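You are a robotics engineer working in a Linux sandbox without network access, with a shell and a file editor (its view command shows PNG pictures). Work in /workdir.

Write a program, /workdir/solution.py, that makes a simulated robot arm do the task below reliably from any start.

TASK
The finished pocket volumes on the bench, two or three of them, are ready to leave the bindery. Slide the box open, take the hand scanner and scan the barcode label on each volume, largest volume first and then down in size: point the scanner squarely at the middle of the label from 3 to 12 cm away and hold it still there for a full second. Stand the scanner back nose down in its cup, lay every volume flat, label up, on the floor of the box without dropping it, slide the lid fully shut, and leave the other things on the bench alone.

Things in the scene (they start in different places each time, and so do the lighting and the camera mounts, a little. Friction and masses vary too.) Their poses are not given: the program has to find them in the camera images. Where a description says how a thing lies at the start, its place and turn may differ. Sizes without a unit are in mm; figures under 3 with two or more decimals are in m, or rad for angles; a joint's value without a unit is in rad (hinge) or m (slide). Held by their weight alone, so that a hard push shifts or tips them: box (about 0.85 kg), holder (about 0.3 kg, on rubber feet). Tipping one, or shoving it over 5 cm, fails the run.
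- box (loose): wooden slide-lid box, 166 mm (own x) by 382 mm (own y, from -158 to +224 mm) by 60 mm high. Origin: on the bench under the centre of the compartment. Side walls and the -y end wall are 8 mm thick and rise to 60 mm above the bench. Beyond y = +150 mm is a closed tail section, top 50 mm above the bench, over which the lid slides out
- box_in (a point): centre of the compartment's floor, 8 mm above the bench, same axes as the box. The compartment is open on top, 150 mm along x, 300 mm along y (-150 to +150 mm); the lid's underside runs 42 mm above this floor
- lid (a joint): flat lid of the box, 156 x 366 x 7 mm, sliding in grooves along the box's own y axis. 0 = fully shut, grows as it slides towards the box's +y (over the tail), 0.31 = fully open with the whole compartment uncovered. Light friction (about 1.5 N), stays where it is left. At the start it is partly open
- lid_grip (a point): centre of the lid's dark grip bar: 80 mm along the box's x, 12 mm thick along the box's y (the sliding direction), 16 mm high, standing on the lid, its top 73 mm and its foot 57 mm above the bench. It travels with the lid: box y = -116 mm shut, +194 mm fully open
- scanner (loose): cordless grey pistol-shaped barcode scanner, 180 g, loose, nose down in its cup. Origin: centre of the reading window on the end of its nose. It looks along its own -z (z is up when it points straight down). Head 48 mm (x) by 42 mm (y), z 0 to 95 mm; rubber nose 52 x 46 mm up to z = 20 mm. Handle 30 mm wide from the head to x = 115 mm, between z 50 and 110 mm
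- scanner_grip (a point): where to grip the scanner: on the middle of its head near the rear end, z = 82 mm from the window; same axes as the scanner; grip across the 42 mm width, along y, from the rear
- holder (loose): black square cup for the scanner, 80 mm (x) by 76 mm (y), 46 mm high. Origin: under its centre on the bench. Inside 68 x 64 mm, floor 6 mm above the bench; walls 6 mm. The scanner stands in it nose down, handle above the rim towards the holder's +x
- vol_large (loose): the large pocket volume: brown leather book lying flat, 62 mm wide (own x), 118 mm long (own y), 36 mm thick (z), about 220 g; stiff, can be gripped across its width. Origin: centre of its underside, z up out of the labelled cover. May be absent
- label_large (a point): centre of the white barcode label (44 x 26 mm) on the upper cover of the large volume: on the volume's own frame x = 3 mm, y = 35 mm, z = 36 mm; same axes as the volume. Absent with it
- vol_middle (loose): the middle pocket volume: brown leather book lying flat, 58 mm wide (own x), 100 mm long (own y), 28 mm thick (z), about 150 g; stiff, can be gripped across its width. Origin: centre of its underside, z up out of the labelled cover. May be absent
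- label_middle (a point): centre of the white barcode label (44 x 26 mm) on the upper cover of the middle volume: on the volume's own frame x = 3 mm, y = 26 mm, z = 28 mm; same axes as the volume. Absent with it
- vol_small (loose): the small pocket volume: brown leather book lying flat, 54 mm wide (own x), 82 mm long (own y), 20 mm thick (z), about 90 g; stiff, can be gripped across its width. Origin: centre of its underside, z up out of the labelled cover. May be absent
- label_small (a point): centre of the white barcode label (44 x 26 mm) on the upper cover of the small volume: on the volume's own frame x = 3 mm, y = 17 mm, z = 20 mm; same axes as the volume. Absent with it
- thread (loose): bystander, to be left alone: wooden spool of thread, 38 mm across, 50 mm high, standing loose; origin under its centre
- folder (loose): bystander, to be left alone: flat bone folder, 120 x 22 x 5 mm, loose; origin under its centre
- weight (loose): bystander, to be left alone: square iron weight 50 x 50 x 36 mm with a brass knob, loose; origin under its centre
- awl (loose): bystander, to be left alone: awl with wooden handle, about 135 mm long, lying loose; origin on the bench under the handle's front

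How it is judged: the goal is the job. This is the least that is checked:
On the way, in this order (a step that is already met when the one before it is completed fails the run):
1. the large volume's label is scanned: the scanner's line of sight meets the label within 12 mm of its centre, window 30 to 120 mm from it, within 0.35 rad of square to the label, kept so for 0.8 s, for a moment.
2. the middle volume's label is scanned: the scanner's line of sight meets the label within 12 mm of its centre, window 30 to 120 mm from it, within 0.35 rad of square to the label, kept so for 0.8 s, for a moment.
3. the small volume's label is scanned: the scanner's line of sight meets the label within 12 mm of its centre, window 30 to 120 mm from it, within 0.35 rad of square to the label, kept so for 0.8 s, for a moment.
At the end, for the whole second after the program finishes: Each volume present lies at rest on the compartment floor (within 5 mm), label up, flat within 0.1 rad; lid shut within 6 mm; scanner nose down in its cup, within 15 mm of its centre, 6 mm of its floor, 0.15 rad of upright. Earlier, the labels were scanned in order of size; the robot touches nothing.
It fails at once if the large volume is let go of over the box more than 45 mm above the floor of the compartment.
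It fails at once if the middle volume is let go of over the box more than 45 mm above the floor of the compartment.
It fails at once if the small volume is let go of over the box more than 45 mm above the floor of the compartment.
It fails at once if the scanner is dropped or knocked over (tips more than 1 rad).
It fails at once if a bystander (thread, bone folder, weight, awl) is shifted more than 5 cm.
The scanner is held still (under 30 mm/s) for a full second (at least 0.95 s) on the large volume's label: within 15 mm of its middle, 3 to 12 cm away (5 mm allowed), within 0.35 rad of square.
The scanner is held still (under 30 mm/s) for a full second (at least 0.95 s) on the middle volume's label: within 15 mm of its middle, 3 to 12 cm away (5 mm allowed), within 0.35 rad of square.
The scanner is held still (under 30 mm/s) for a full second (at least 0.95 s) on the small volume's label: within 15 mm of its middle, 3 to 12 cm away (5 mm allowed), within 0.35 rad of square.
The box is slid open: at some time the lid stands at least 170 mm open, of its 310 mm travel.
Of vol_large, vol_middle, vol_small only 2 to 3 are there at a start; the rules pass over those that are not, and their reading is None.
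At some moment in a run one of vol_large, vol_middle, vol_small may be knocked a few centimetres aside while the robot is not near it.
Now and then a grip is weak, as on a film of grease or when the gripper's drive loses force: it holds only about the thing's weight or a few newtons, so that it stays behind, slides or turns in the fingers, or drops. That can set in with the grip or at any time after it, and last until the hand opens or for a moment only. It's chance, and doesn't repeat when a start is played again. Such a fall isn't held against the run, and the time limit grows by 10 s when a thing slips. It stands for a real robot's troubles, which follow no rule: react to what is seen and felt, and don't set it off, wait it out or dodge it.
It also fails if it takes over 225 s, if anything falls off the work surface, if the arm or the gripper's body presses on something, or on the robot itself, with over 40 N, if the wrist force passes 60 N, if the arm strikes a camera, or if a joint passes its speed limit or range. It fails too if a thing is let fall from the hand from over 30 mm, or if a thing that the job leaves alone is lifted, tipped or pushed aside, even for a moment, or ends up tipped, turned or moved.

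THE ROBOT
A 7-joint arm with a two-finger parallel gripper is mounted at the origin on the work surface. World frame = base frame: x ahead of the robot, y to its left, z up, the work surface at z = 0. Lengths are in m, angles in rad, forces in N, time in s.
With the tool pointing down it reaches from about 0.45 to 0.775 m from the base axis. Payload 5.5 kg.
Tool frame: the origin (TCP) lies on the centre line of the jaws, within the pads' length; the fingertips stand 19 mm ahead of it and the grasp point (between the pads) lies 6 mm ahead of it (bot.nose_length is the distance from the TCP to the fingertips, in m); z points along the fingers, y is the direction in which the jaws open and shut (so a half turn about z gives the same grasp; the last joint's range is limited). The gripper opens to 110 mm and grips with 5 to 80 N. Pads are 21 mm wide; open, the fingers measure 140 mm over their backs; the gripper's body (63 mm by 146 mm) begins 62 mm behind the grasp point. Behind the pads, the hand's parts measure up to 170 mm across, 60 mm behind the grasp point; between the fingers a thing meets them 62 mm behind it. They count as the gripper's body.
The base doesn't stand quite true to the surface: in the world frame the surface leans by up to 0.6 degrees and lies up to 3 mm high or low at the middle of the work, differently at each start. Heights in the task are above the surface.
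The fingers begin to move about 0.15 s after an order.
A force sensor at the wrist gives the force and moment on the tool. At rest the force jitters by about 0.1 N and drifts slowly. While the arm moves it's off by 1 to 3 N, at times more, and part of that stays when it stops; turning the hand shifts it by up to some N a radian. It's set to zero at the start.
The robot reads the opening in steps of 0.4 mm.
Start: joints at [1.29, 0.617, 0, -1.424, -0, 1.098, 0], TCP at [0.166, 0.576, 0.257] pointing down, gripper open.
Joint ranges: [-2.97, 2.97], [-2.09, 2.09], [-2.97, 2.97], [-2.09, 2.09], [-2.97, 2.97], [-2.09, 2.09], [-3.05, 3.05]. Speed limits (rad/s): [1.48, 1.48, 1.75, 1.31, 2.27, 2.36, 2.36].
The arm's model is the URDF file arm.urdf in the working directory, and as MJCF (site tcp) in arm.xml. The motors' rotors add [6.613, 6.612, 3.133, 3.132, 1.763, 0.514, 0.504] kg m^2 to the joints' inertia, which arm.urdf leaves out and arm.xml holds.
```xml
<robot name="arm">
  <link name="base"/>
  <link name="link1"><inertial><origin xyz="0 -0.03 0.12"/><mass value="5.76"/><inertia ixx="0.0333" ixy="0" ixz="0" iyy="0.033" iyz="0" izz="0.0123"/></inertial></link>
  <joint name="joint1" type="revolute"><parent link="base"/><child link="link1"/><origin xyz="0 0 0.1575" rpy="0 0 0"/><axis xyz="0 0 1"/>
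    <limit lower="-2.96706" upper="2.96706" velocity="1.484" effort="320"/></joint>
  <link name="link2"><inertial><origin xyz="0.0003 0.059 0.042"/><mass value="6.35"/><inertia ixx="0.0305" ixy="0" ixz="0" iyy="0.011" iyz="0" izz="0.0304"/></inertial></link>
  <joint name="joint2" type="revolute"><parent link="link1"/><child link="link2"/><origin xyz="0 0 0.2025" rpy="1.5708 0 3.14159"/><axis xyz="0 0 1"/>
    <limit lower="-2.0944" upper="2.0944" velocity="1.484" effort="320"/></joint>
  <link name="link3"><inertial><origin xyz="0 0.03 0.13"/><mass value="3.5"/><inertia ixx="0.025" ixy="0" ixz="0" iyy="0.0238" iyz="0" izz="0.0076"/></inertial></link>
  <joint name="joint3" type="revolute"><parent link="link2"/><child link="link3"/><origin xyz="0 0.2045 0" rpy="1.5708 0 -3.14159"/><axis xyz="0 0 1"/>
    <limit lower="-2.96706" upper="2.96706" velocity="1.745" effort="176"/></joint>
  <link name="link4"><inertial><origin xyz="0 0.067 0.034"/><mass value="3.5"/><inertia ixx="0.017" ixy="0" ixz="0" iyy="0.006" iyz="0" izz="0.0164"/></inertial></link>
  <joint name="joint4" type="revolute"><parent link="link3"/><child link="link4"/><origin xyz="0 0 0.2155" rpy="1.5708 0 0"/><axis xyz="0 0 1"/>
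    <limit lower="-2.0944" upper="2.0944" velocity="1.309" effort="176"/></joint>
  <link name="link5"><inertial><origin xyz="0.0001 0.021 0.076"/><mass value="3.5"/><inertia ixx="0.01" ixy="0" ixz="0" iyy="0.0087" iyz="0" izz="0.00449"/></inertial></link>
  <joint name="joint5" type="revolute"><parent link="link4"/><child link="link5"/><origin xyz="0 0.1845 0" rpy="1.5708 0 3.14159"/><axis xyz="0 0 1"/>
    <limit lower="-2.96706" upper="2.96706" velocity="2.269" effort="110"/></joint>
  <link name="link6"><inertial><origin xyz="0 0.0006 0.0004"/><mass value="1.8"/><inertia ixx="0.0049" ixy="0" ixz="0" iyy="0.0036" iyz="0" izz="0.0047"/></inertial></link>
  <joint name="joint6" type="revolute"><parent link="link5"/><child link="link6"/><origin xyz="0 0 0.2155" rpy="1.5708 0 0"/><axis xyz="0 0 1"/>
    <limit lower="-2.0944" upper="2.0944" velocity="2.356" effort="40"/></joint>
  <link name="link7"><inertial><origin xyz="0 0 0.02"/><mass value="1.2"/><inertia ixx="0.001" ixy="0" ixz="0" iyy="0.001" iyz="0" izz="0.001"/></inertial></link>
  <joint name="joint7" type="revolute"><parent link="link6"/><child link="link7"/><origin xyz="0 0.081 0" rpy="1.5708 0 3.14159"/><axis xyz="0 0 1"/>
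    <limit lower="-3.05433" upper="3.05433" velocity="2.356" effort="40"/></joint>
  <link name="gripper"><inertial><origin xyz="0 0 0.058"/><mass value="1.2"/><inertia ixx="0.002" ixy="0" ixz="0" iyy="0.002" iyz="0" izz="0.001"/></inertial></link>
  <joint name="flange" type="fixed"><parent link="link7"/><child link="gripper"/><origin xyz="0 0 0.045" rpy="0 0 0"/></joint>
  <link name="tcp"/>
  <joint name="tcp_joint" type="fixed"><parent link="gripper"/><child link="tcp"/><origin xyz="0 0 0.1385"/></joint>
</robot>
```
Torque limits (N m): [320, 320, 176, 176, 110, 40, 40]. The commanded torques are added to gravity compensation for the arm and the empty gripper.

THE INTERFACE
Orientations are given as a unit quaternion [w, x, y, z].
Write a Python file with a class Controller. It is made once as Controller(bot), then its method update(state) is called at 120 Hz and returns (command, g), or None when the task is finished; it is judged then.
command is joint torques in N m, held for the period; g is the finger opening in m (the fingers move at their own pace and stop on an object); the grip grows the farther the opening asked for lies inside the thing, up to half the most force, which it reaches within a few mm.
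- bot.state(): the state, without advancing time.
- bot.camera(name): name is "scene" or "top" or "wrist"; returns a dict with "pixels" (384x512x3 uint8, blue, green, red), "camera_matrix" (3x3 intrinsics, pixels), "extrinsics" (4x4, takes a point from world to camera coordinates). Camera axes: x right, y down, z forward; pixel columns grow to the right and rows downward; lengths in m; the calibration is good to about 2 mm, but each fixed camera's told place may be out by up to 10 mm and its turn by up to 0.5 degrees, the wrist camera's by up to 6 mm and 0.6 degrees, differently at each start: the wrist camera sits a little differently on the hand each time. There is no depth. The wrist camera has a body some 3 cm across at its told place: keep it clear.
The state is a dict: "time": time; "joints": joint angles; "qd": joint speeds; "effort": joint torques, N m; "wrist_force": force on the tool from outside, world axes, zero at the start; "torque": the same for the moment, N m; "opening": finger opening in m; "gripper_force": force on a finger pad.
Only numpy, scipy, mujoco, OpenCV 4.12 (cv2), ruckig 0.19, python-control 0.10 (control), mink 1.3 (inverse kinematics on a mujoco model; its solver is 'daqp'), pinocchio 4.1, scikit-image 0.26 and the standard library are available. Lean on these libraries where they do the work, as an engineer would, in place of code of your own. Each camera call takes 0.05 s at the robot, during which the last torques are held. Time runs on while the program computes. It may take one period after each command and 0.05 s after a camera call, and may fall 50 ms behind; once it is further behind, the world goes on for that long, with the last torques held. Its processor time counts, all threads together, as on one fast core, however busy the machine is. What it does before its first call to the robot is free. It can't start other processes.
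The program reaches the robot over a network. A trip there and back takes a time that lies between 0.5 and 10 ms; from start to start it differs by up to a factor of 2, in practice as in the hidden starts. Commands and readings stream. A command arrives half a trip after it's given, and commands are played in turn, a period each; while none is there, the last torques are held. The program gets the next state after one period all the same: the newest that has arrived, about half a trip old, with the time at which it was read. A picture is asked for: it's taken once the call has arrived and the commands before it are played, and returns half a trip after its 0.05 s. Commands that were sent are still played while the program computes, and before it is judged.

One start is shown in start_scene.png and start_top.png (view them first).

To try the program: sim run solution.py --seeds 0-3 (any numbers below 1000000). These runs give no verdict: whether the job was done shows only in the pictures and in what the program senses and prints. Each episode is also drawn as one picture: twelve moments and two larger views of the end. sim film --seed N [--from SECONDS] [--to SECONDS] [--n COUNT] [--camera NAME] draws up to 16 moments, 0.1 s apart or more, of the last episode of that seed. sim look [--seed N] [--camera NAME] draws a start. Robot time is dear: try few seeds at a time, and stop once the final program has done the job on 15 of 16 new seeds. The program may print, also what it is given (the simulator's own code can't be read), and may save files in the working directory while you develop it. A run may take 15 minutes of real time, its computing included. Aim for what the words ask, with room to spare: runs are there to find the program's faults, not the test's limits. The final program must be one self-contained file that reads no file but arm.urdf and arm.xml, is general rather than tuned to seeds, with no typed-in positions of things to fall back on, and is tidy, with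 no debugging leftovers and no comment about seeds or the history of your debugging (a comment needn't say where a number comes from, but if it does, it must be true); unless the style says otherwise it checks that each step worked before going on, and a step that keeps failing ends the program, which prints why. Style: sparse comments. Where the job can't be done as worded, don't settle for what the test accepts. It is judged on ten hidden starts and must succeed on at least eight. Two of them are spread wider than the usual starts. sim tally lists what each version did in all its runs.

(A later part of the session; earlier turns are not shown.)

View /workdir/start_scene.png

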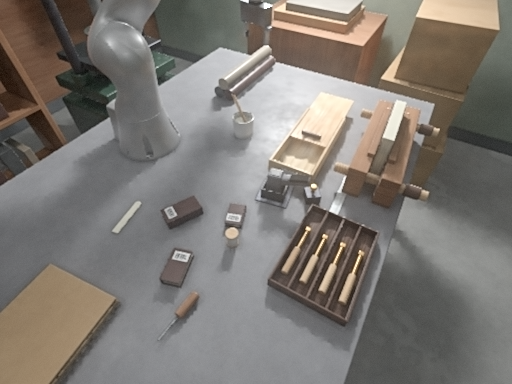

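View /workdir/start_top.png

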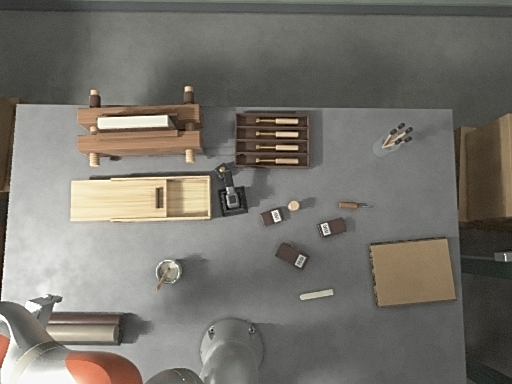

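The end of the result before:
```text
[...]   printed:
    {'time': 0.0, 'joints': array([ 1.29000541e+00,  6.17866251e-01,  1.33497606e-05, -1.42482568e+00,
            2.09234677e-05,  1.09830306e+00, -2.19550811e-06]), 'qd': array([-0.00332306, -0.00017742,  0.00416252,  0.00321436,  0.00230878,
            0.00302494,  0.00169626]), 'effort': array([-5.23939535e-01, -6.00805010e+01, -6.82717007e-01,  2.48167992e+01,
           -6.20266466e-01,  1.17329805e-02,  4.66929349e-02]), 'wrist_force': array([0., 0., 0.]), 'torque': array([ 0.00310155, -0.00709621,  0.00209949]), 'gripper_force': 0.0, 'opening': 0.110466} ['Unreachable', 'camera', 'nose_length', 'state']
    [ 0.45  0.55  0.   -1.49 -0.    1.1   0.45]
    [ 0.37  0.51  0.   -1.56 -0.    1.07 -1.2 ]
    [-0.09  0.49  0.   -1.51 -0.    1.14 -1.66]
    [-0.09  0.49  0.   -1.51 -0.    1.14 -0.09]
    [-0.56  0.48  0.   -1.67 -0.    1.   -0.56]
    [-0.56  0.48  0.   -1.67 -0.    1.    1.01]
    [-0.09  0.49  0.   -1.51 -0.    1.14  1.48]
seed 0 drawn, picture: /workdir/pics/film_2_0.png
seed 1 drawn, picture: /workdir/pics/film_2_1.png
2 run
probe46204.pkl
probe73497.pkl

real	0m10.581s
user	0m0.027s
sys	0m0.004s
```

```bash
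cd /workdir; cat > a1.py <<'EOF'
import pickle,glob,numpy as np,cv2
import matplotlib; matplotlib.use('Agg'); import matplotlib.pyplot as plt
np.set_printoptions(precision=4,suppress=True)
fig,ax=plt.subplots(6,2,figsize=(18,14))
for k,f in enumerate(sorted(glob.glob('data/probe*'))):
    log,pics=pickle.load(open(f,'rb'))
    for p in pics[:5]:
        print(p['name'],p.keys(),p['camera_matrix'].ravel()); C=np.linalg.inv(p['extrinsics'])
        print(np.linalg.inv(p['T'])@C if p['name']=='wrist' else C)
    t=[l['time'] for l in log]
    for a,y in zip(ax[:,k],[[l['ref']-l['joints'] for l in log],[l['pe']*1e3 for l in log],[l['tau'] for l in log],[l['wrist_force'] for l in log],[l['torque'] for l in log],[(l['opening']*1e3,l['gripper_force']) for l in log]]): a.plot(t,y); a.grid()
    im=[p['pixels'] for p in pics[3:11]+pics[-1:]]
    cv2.imwrite(f'v{k}.png',np.vstack([np.hstack(im[i*3:i*3+3]) for i in range(3)]))
plt.tight_layout(); plt.savefig('p.png',dpi=85)
EOF
python a1.py
```

View /workdir/p.png

View /workdir/v0.png

View /workdir/v1.png

```text
top dict_keys(['pixels', 'camera_matrix', 'extrinsics', 'name', 'T', 't']) [378.282    0.     251.6478   0.     378.282  198.5653   0.       0.
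   1.    ]
[[-0.0199 -0.9923  0.1224  0.3875]
 [-0.9998  0.0206  0.0037 -0.0633]
 [-0.0062 -0.1223 -0.9925  1.5212]
 [ 0.      0.      0.      1.    ]]
scene dict_keys(['pixels', 'camera_matrix', 'extrinsics', 'name', 'T', 't']) [297.3731   0.     257.0175   0.     297.3731 190.1354   0.       0.
   1.    ]
[[ 0.881   0.3442 -0.3247  0.8676]
 [ 0.4732 -0.6404  0.605  -0.6261]
 [ 0.0003 -0.6866 -0.727   0.7536]
 [ 0.      0.      0.      1.    ]]
wrist dict_keys(['pixels', 'camera_matrix', 'extrinsics', 'name', 'T', 't']) [358.7766   0.     254.466    0.     358.7766 187.2568   0.       0.
   1.    ]
[[ 0.0006  0.9502  0.3116 -0.0793]
 [-1.      0.0008 -0.0003  0.0144]
 [-0.0006 -0.3116  0.9502 -0.1187]
 [ 0.      0.      0.      1.    ]]
wrist dict_keys(['pixels', 'camera_matrix', 'extrinsics', 'name', 'T', 't']) [358.7766   0.     254.466    0.     358.7766 187.2568   0.       0.
   1.    ]
[[ 0.0006  0.9502  0.3116 -0.0792]
 [-1.      0.0008 -0.0003  0.0144]
 [-0.0006 -0.3116  0.9502 -0.1187]
 [ 0.      0.      0.      1.    ]]
wrist dict_keys(['pixels', 'camera_matrix', 'extrinsics', 'name', 'T', 't']) [358.7766   0.     254.466    0.     358.7766 187.2568   0.       0.
   1.    ]
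[[ 0.0006  0.9502  0.3116 -0.0793]
 [-1.      0.0008 -0.0004  0.0144]
 [-0.0006 -0.3116  0.9502 -0.1187]
 [ 0.      0.      0.      1.    ]]
top dict_keys(['pixels', 'camera_matrix', 'extrinsics', 'name', 'T', 't']) [378.282    0.     251.6478   0.     378.282  198.5653   0.       0.
   1.    ]
[[-0.0102 -0.9923  0.123   0.3976]
 [-0.9999  0.0107  0.0034 -0.0846]
 [-0.0047 -0.123  -0.9924  1.5046]
 [ 0.      0.      0.      1.    ]]
scene dict_keys(['pixels', 'camera_matrix', 'extrinsics', 'name', 'T', 't']) [297.3731   0.     257.0175   0.     297.3731 190.1354   0.       0.
   1.    ]
[[ 0.876   0.366  -0.3142  0.857 ]
 [ 0.4824 -0.6617  0.574  -0.6107]
 [ 0.0022 -0.6544 -0.7562  0.7977]
 [ 0.      0.      0.      1.    ]]
wrist dict_keys(['pixels', 'camera_matrix', 'extrinsics', 'name', 'T', 't']) [358.7766   0.     254.466    0.     358.7766 187.2568   0.       0.
   1.    ]
[[ 0.0006  0.9502  0.3116 -0.0793]
 [-1.      0.0008 -0.0004  0.0144]
 [-0.0006 -0.3116  0.9502 -0.1187]
 [ 0.      0.      0.      1.    ]]
wrist dict_keys(['pixels', 'camera_matrix', 'extrinsics', 'name', 'T', 't']) [358.7766   0.     254.466    0.     358.7766 187.2568   0.       0.
   1.    ]
[[ 0.0006  0.9502  0.3116 -0.0793]
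 [-1.      0.0007 -0.0004  0.0144]
 [-0.0006 -0.3116  0.9502 -0.1187]
 [ 0.      0.      0.      1.    ]]
wrist dict_keys(['pixels', 'camera_matrix', 'extrinsics', 'name', 'T', 't']) [358.7766   0.     254.466    0.     358.7766 187.2568   0.       0.
   1.    ]
[[ 0.0006  0.9502  0.3116 -0.0792]
 [-1.      0.0008 -0.0004  0.0144]
 [-0.0006 -0.3116  0.9502 -0.1187]
 [ 0.      0.      0.      1.    ]]
```

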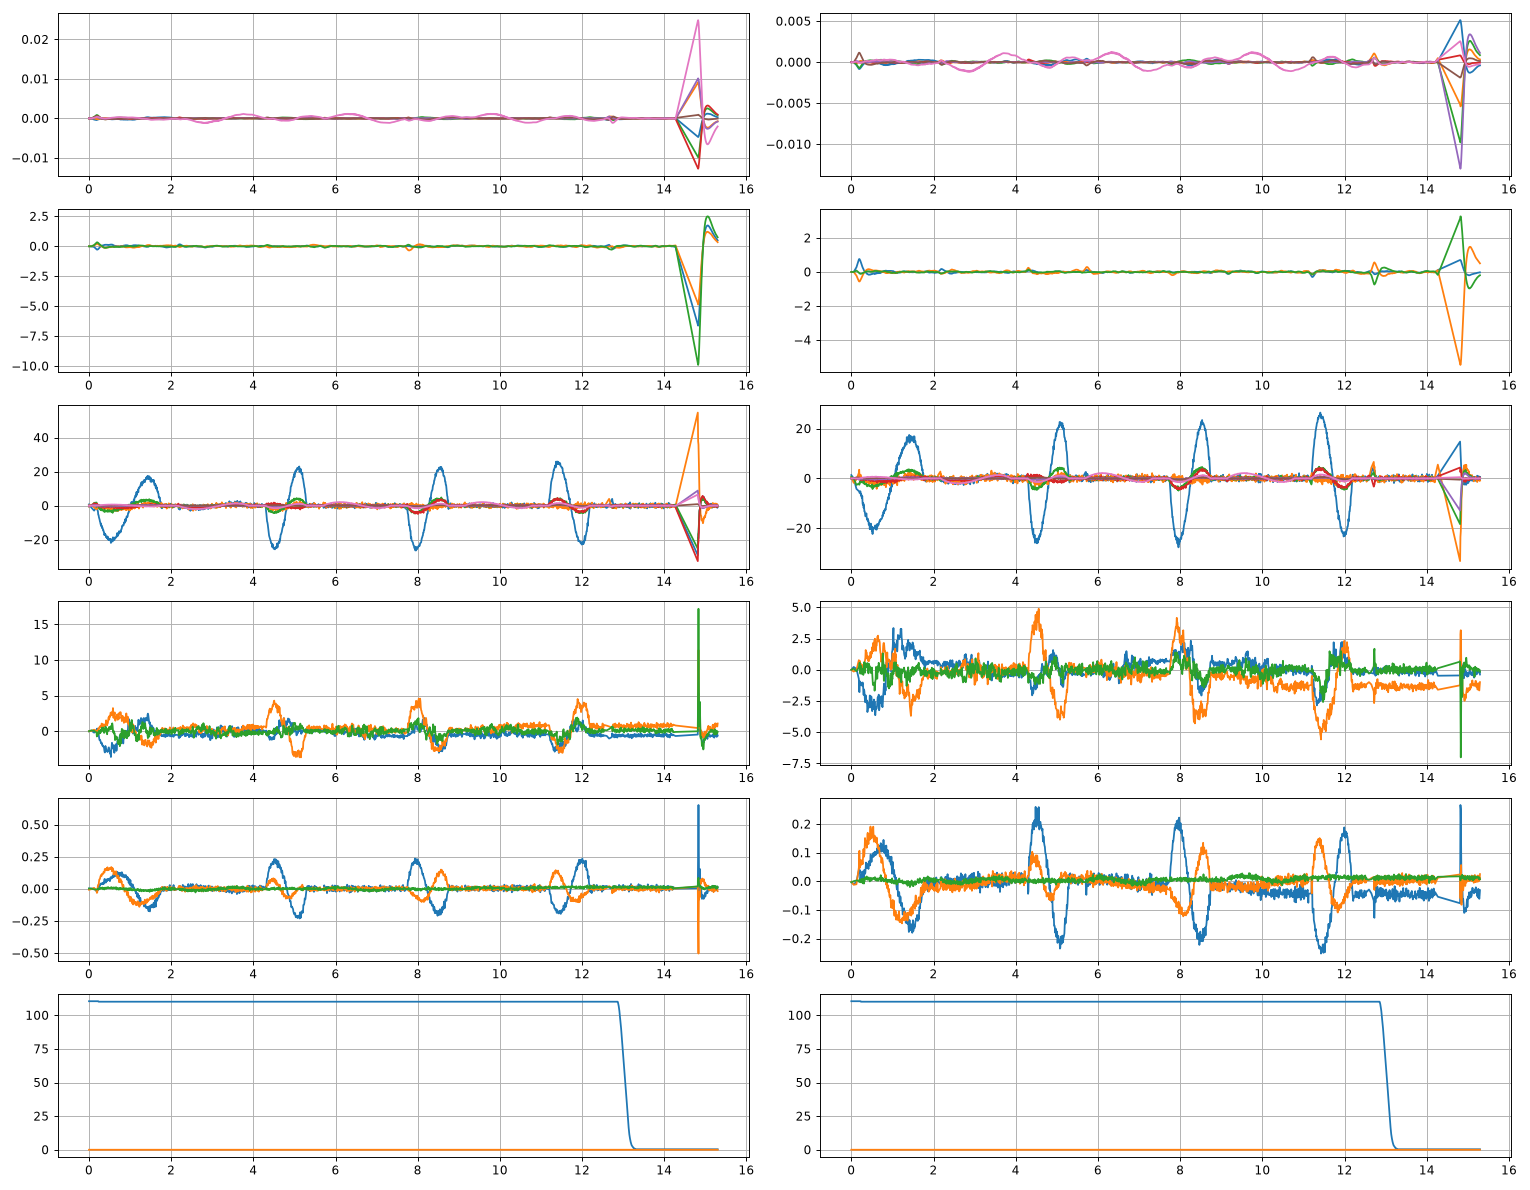

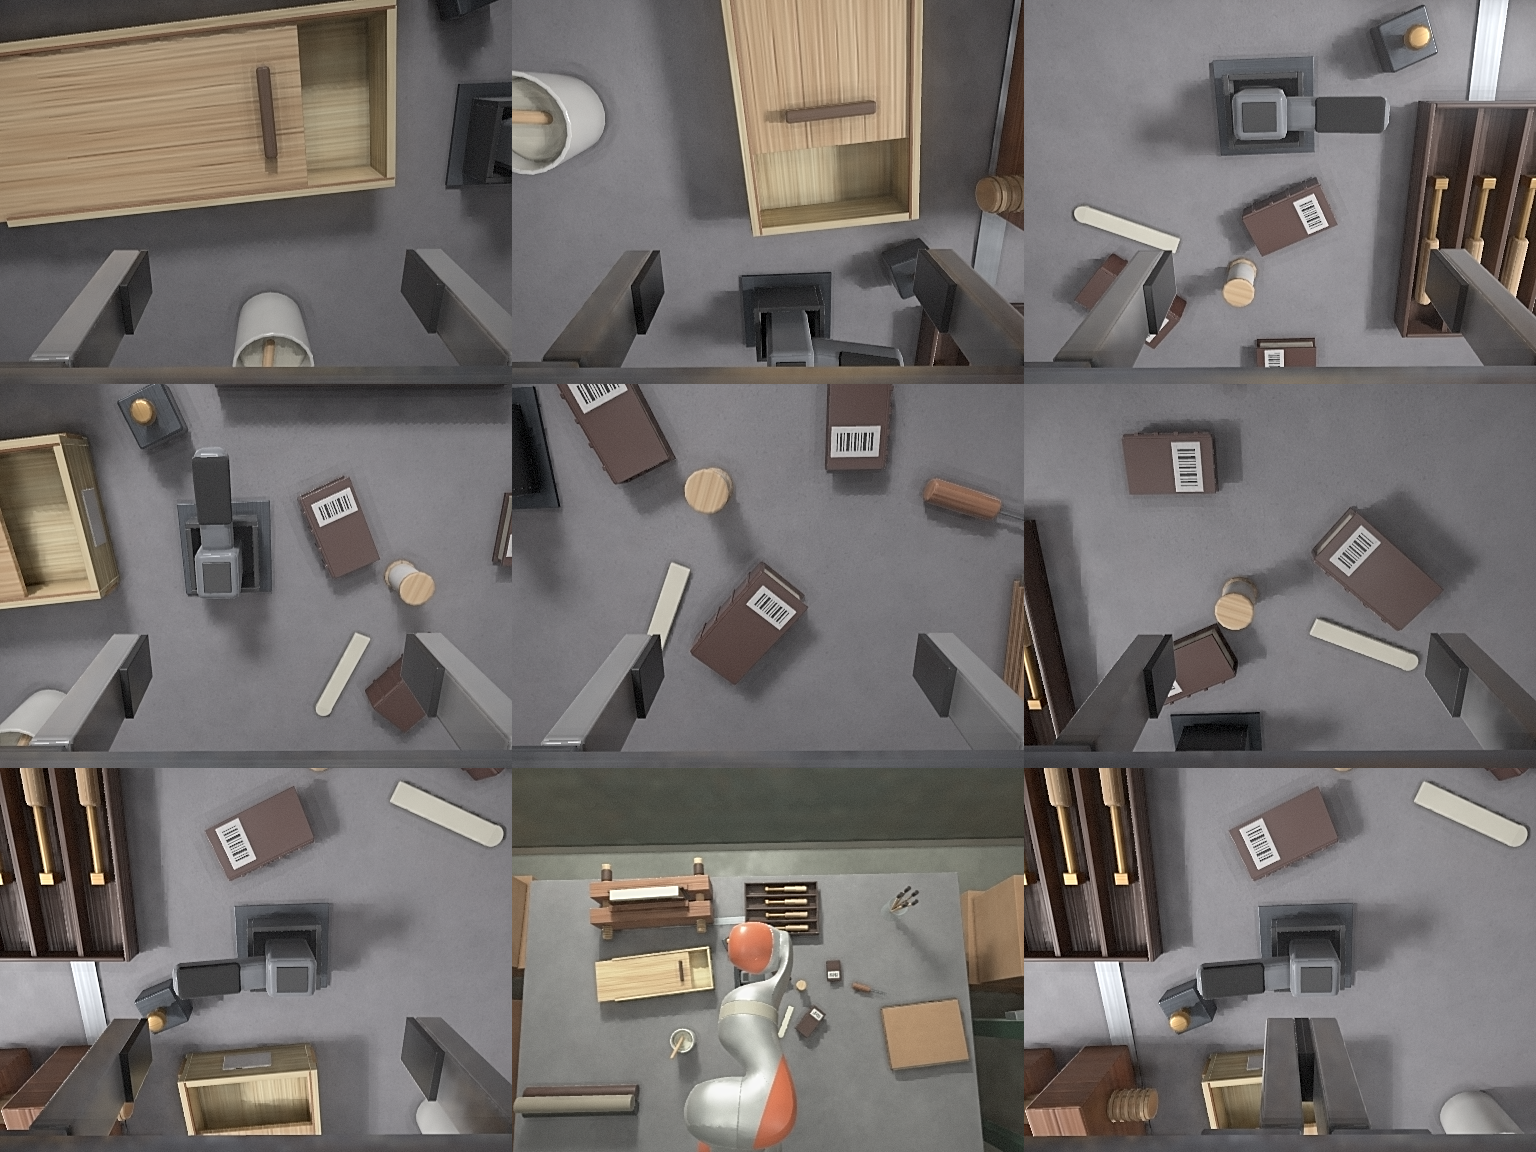

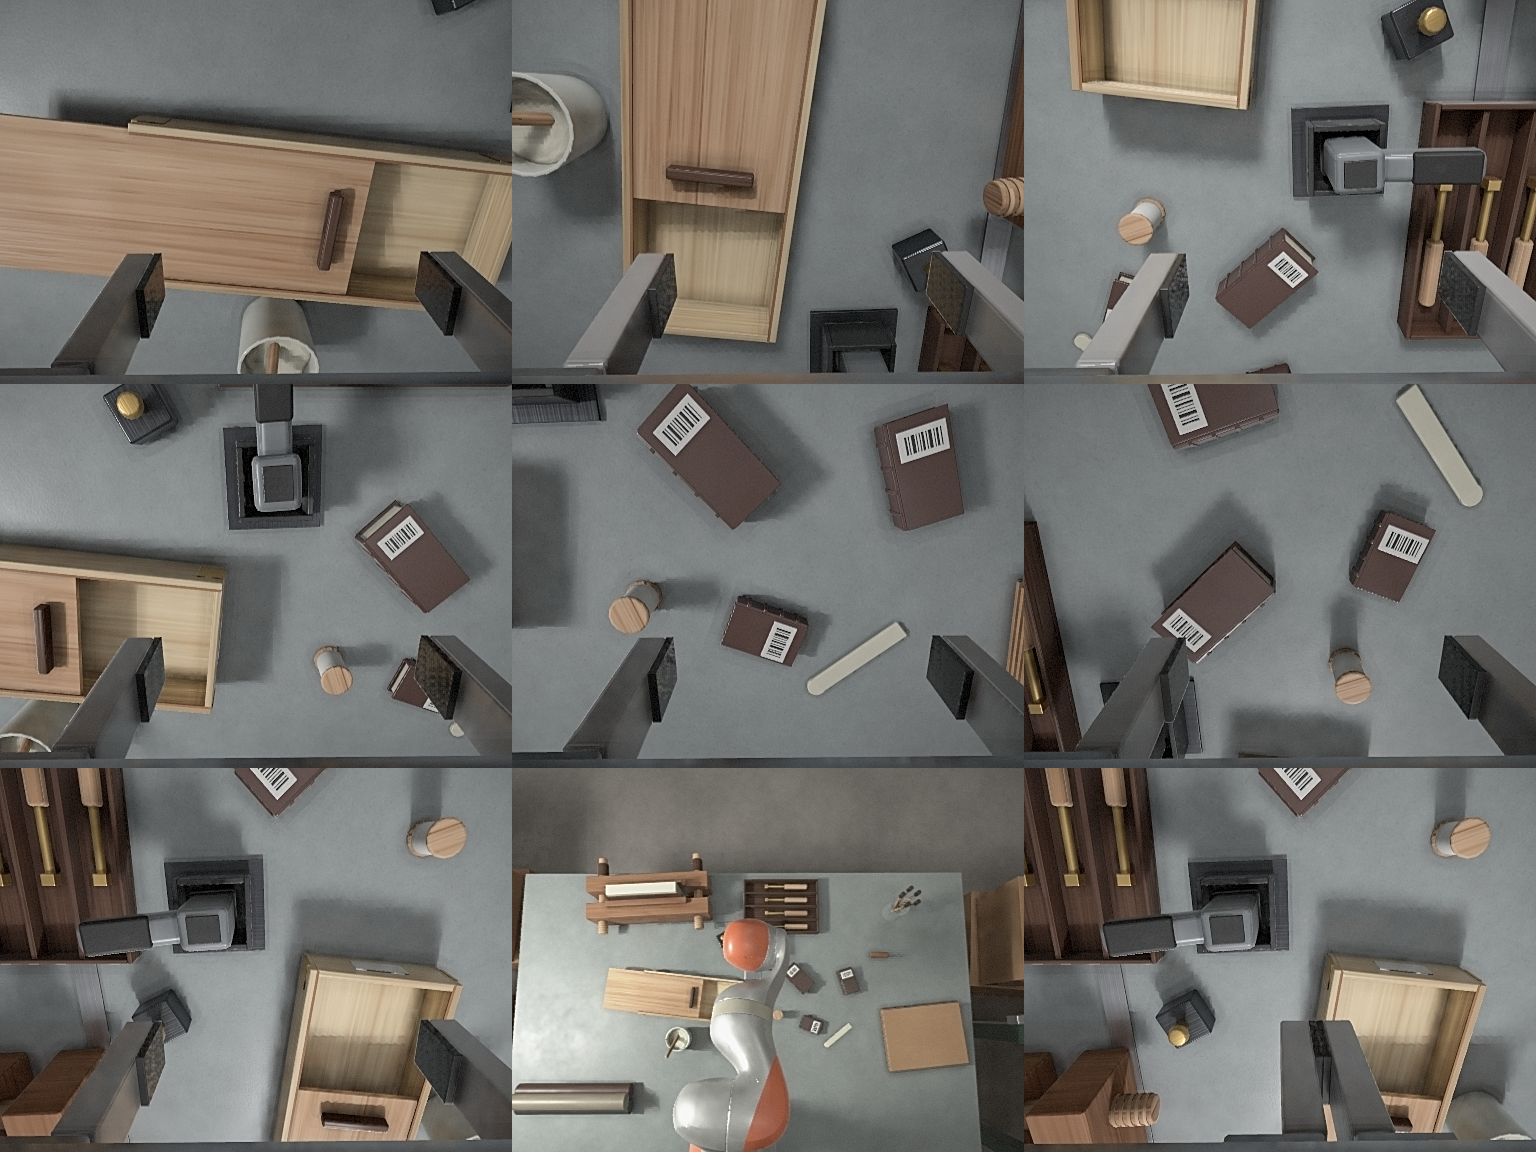

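```bash
cd /workdir; python -c "
import cv2,numpy as np
a=cv2.imread('v0.png');b=cv2.imread('v1.png')
def c(im,x,y,s=110):
  p=cv2.getRectSubPix(im,(2*s,2*s),(x,y)); p=(255*(p/255.)**.7).astype('uint8'); return cv2.resize(p,(520,520),interpolation=cv2.INTER_CUBIC)
s=cv2.imread('looks/scene_8.png');t=cv2.imread('looks/top_7.png');s2=cv2.imread('looks/scene_3.png')
im=[c(a,1295,110),c(a,225,520),c(a,255,960),c(b,1390,160),c(b,175,910),c(a,750,620,80),c(s,265,250,45),c(s2,260,232,45),c(t,275,180,60)]
cv2.imwrite('z.png',np.vstack([np.hstack(im[i*3:i*3+3]) for i in range(3)]))"
```

View /workdir/z.png

View /workdir/pics/film_2_0.png

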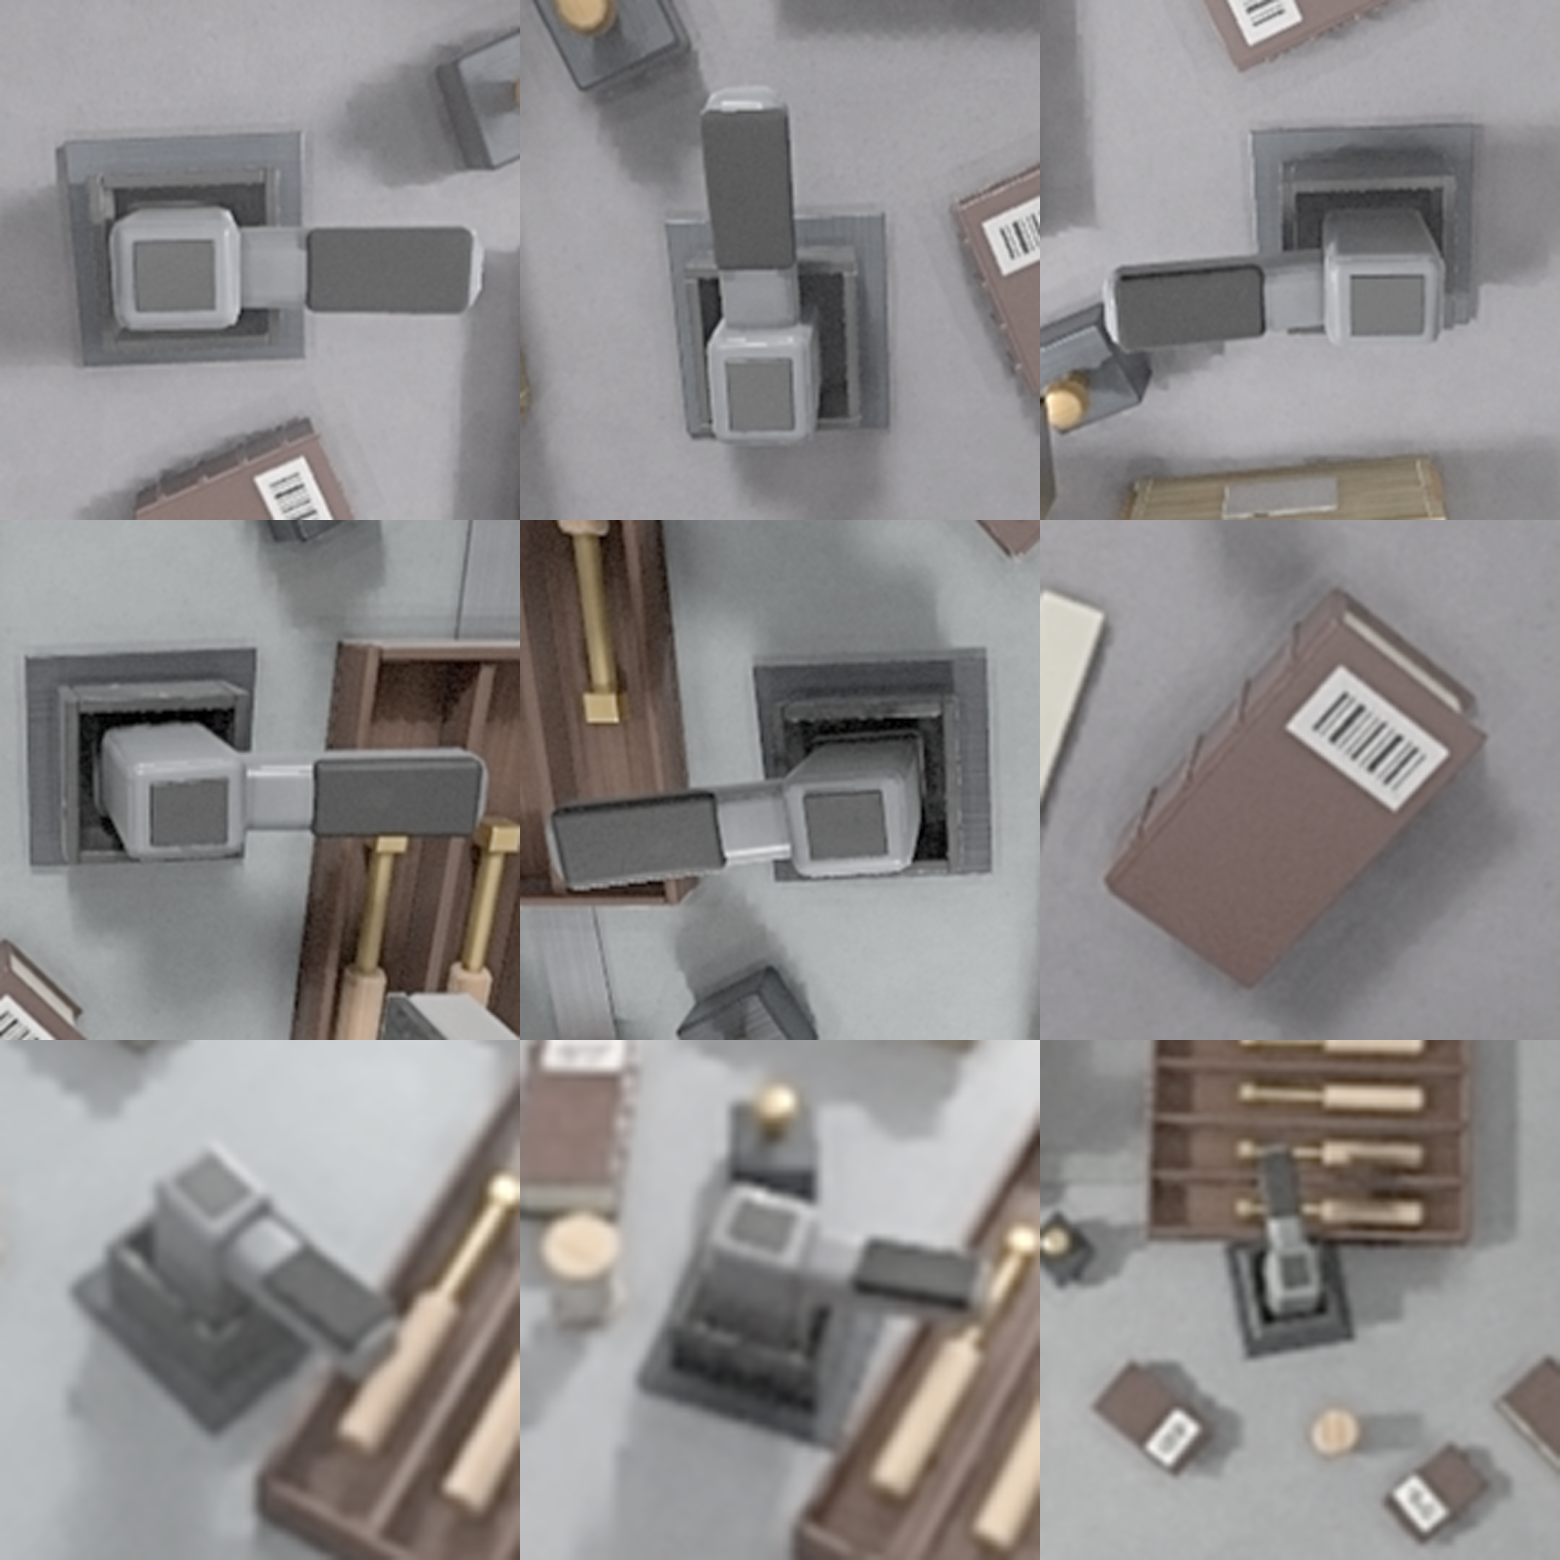

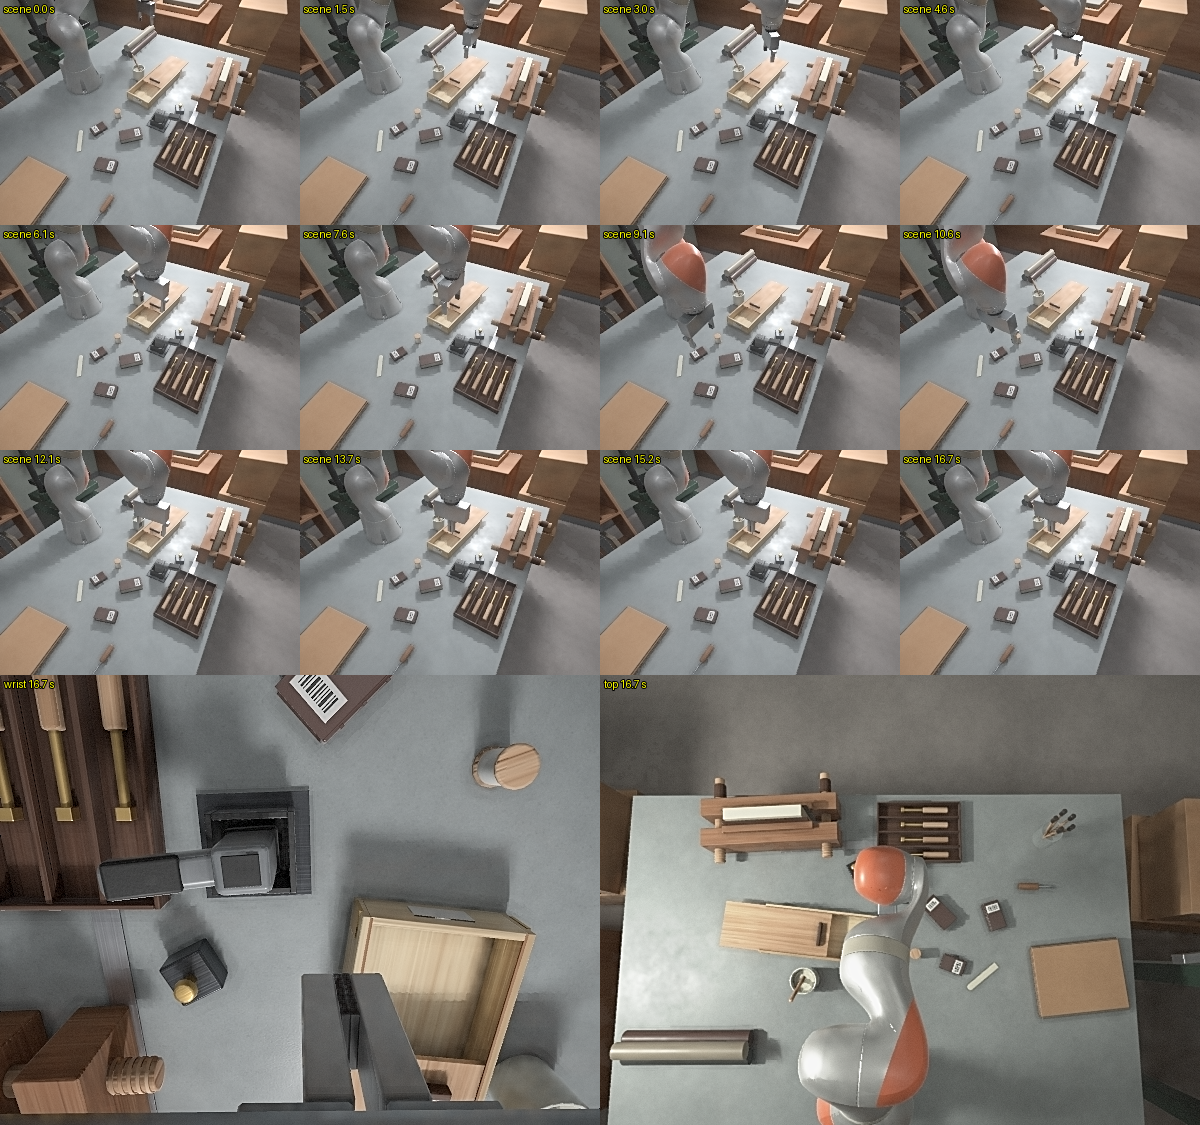

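```bash
cd /workdir; for s in $(seq 24 119); do f=$(sim look --seed $s --camera top | awk '{print $2}'); mv $f looks/top_$s.png; done
mkdir -p src; cat > src/a_head.py <<'EOF'
"""Bindery dispatch: open the box, scan the volumes by size, pack them and shut the lid.

The top camera finds things roughly; cuboid outlines fitted to wrist pictures place them exactly.
The job is a generator that yields once per control period. Poses are 4x4 matrices, units are SI.
"""
from collections import deque, namedtuple
from itertools import product

import cv2
import mujoco
import numpy as np
import ruckig
from scipy.interpolate import CubicSpline
from scipy.optimize import least_squares
from scipy.spatial.transform import Rotation

cv2.setNumThreads(1)


class Failure(Exception):
    """A step of the job that cannot be made to work."""


# ---------------------------------------------------------------- geometry

def frame(x=0.0, y=0.0, z=0.0, rx=0.0, ry=0.0, rz=0.0):
    """Pose from a translation and a rotation vector."""
    pose = np.eye(4)
    pose[:3, :3] = cv2.Rodrigues(np.array([rx, ry, rz], float))[0]
    pose[:3, 3] = x, y, z
    return pose


def inverse(pose):
    return np.linalg.inv(pose)


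def apply(pose, points):
    return np.asarray(points) @ pose[:3, :3].T + pose[:3, 3]


def yaw_of(pose):
    return np.arctan2(pose[1, 0] - pose[0, 1], pose[0, 0] + pose[1, 1])


def tilt_of(pose):
    return np.arccos(np.clip(pose[2, 2], -1, 1))


def level(pose):
    return frame(*pose[:3, 3], rz=yaw_of(pose))


def at_height(pose, z):
    return frame(z=z - pose[2, 3]) @ pose


def bearing(point):
    return np.arctan2(point[1], point[0])


def distance(a, b):
    return np.linalg.norm(a[:3, 3] - b[:3, 3])


def turn_between(a, b):
    return Rotation.from_matrix(a[:3, :3].T @ b[:3, :3]).magnitude()


EOF
cat > t0.py <<'EOF'
import cv2,numpy as np
rows=[]
for s in [0,6,7,17,18,22]:
    im=cv2.imread(f'looks/top_{s}.png'); L=np.log(im.astype('f4')+8); L-=np.median(L[170:300,40:440].reshape(-1,3),0)
    c=lambda a:cv2.resize(a[130:300,60:400],None,fx=1.5,fy=1.5)
    g=lambda a:cv2.cvtColor(np.clip(a,0,255).astype('u1'),8)
    rows.append(np.hstack([c(g(128+100*L.mean(2))),c(g(50+600*(L[...,2]-L[...,1]))),c(g(50+300*(L[...,2]-L[...,0])))]))
cv2.imwrite('z.png',np.vstack(rows))
EOF
python t0.py
```

View /workdir/z.png

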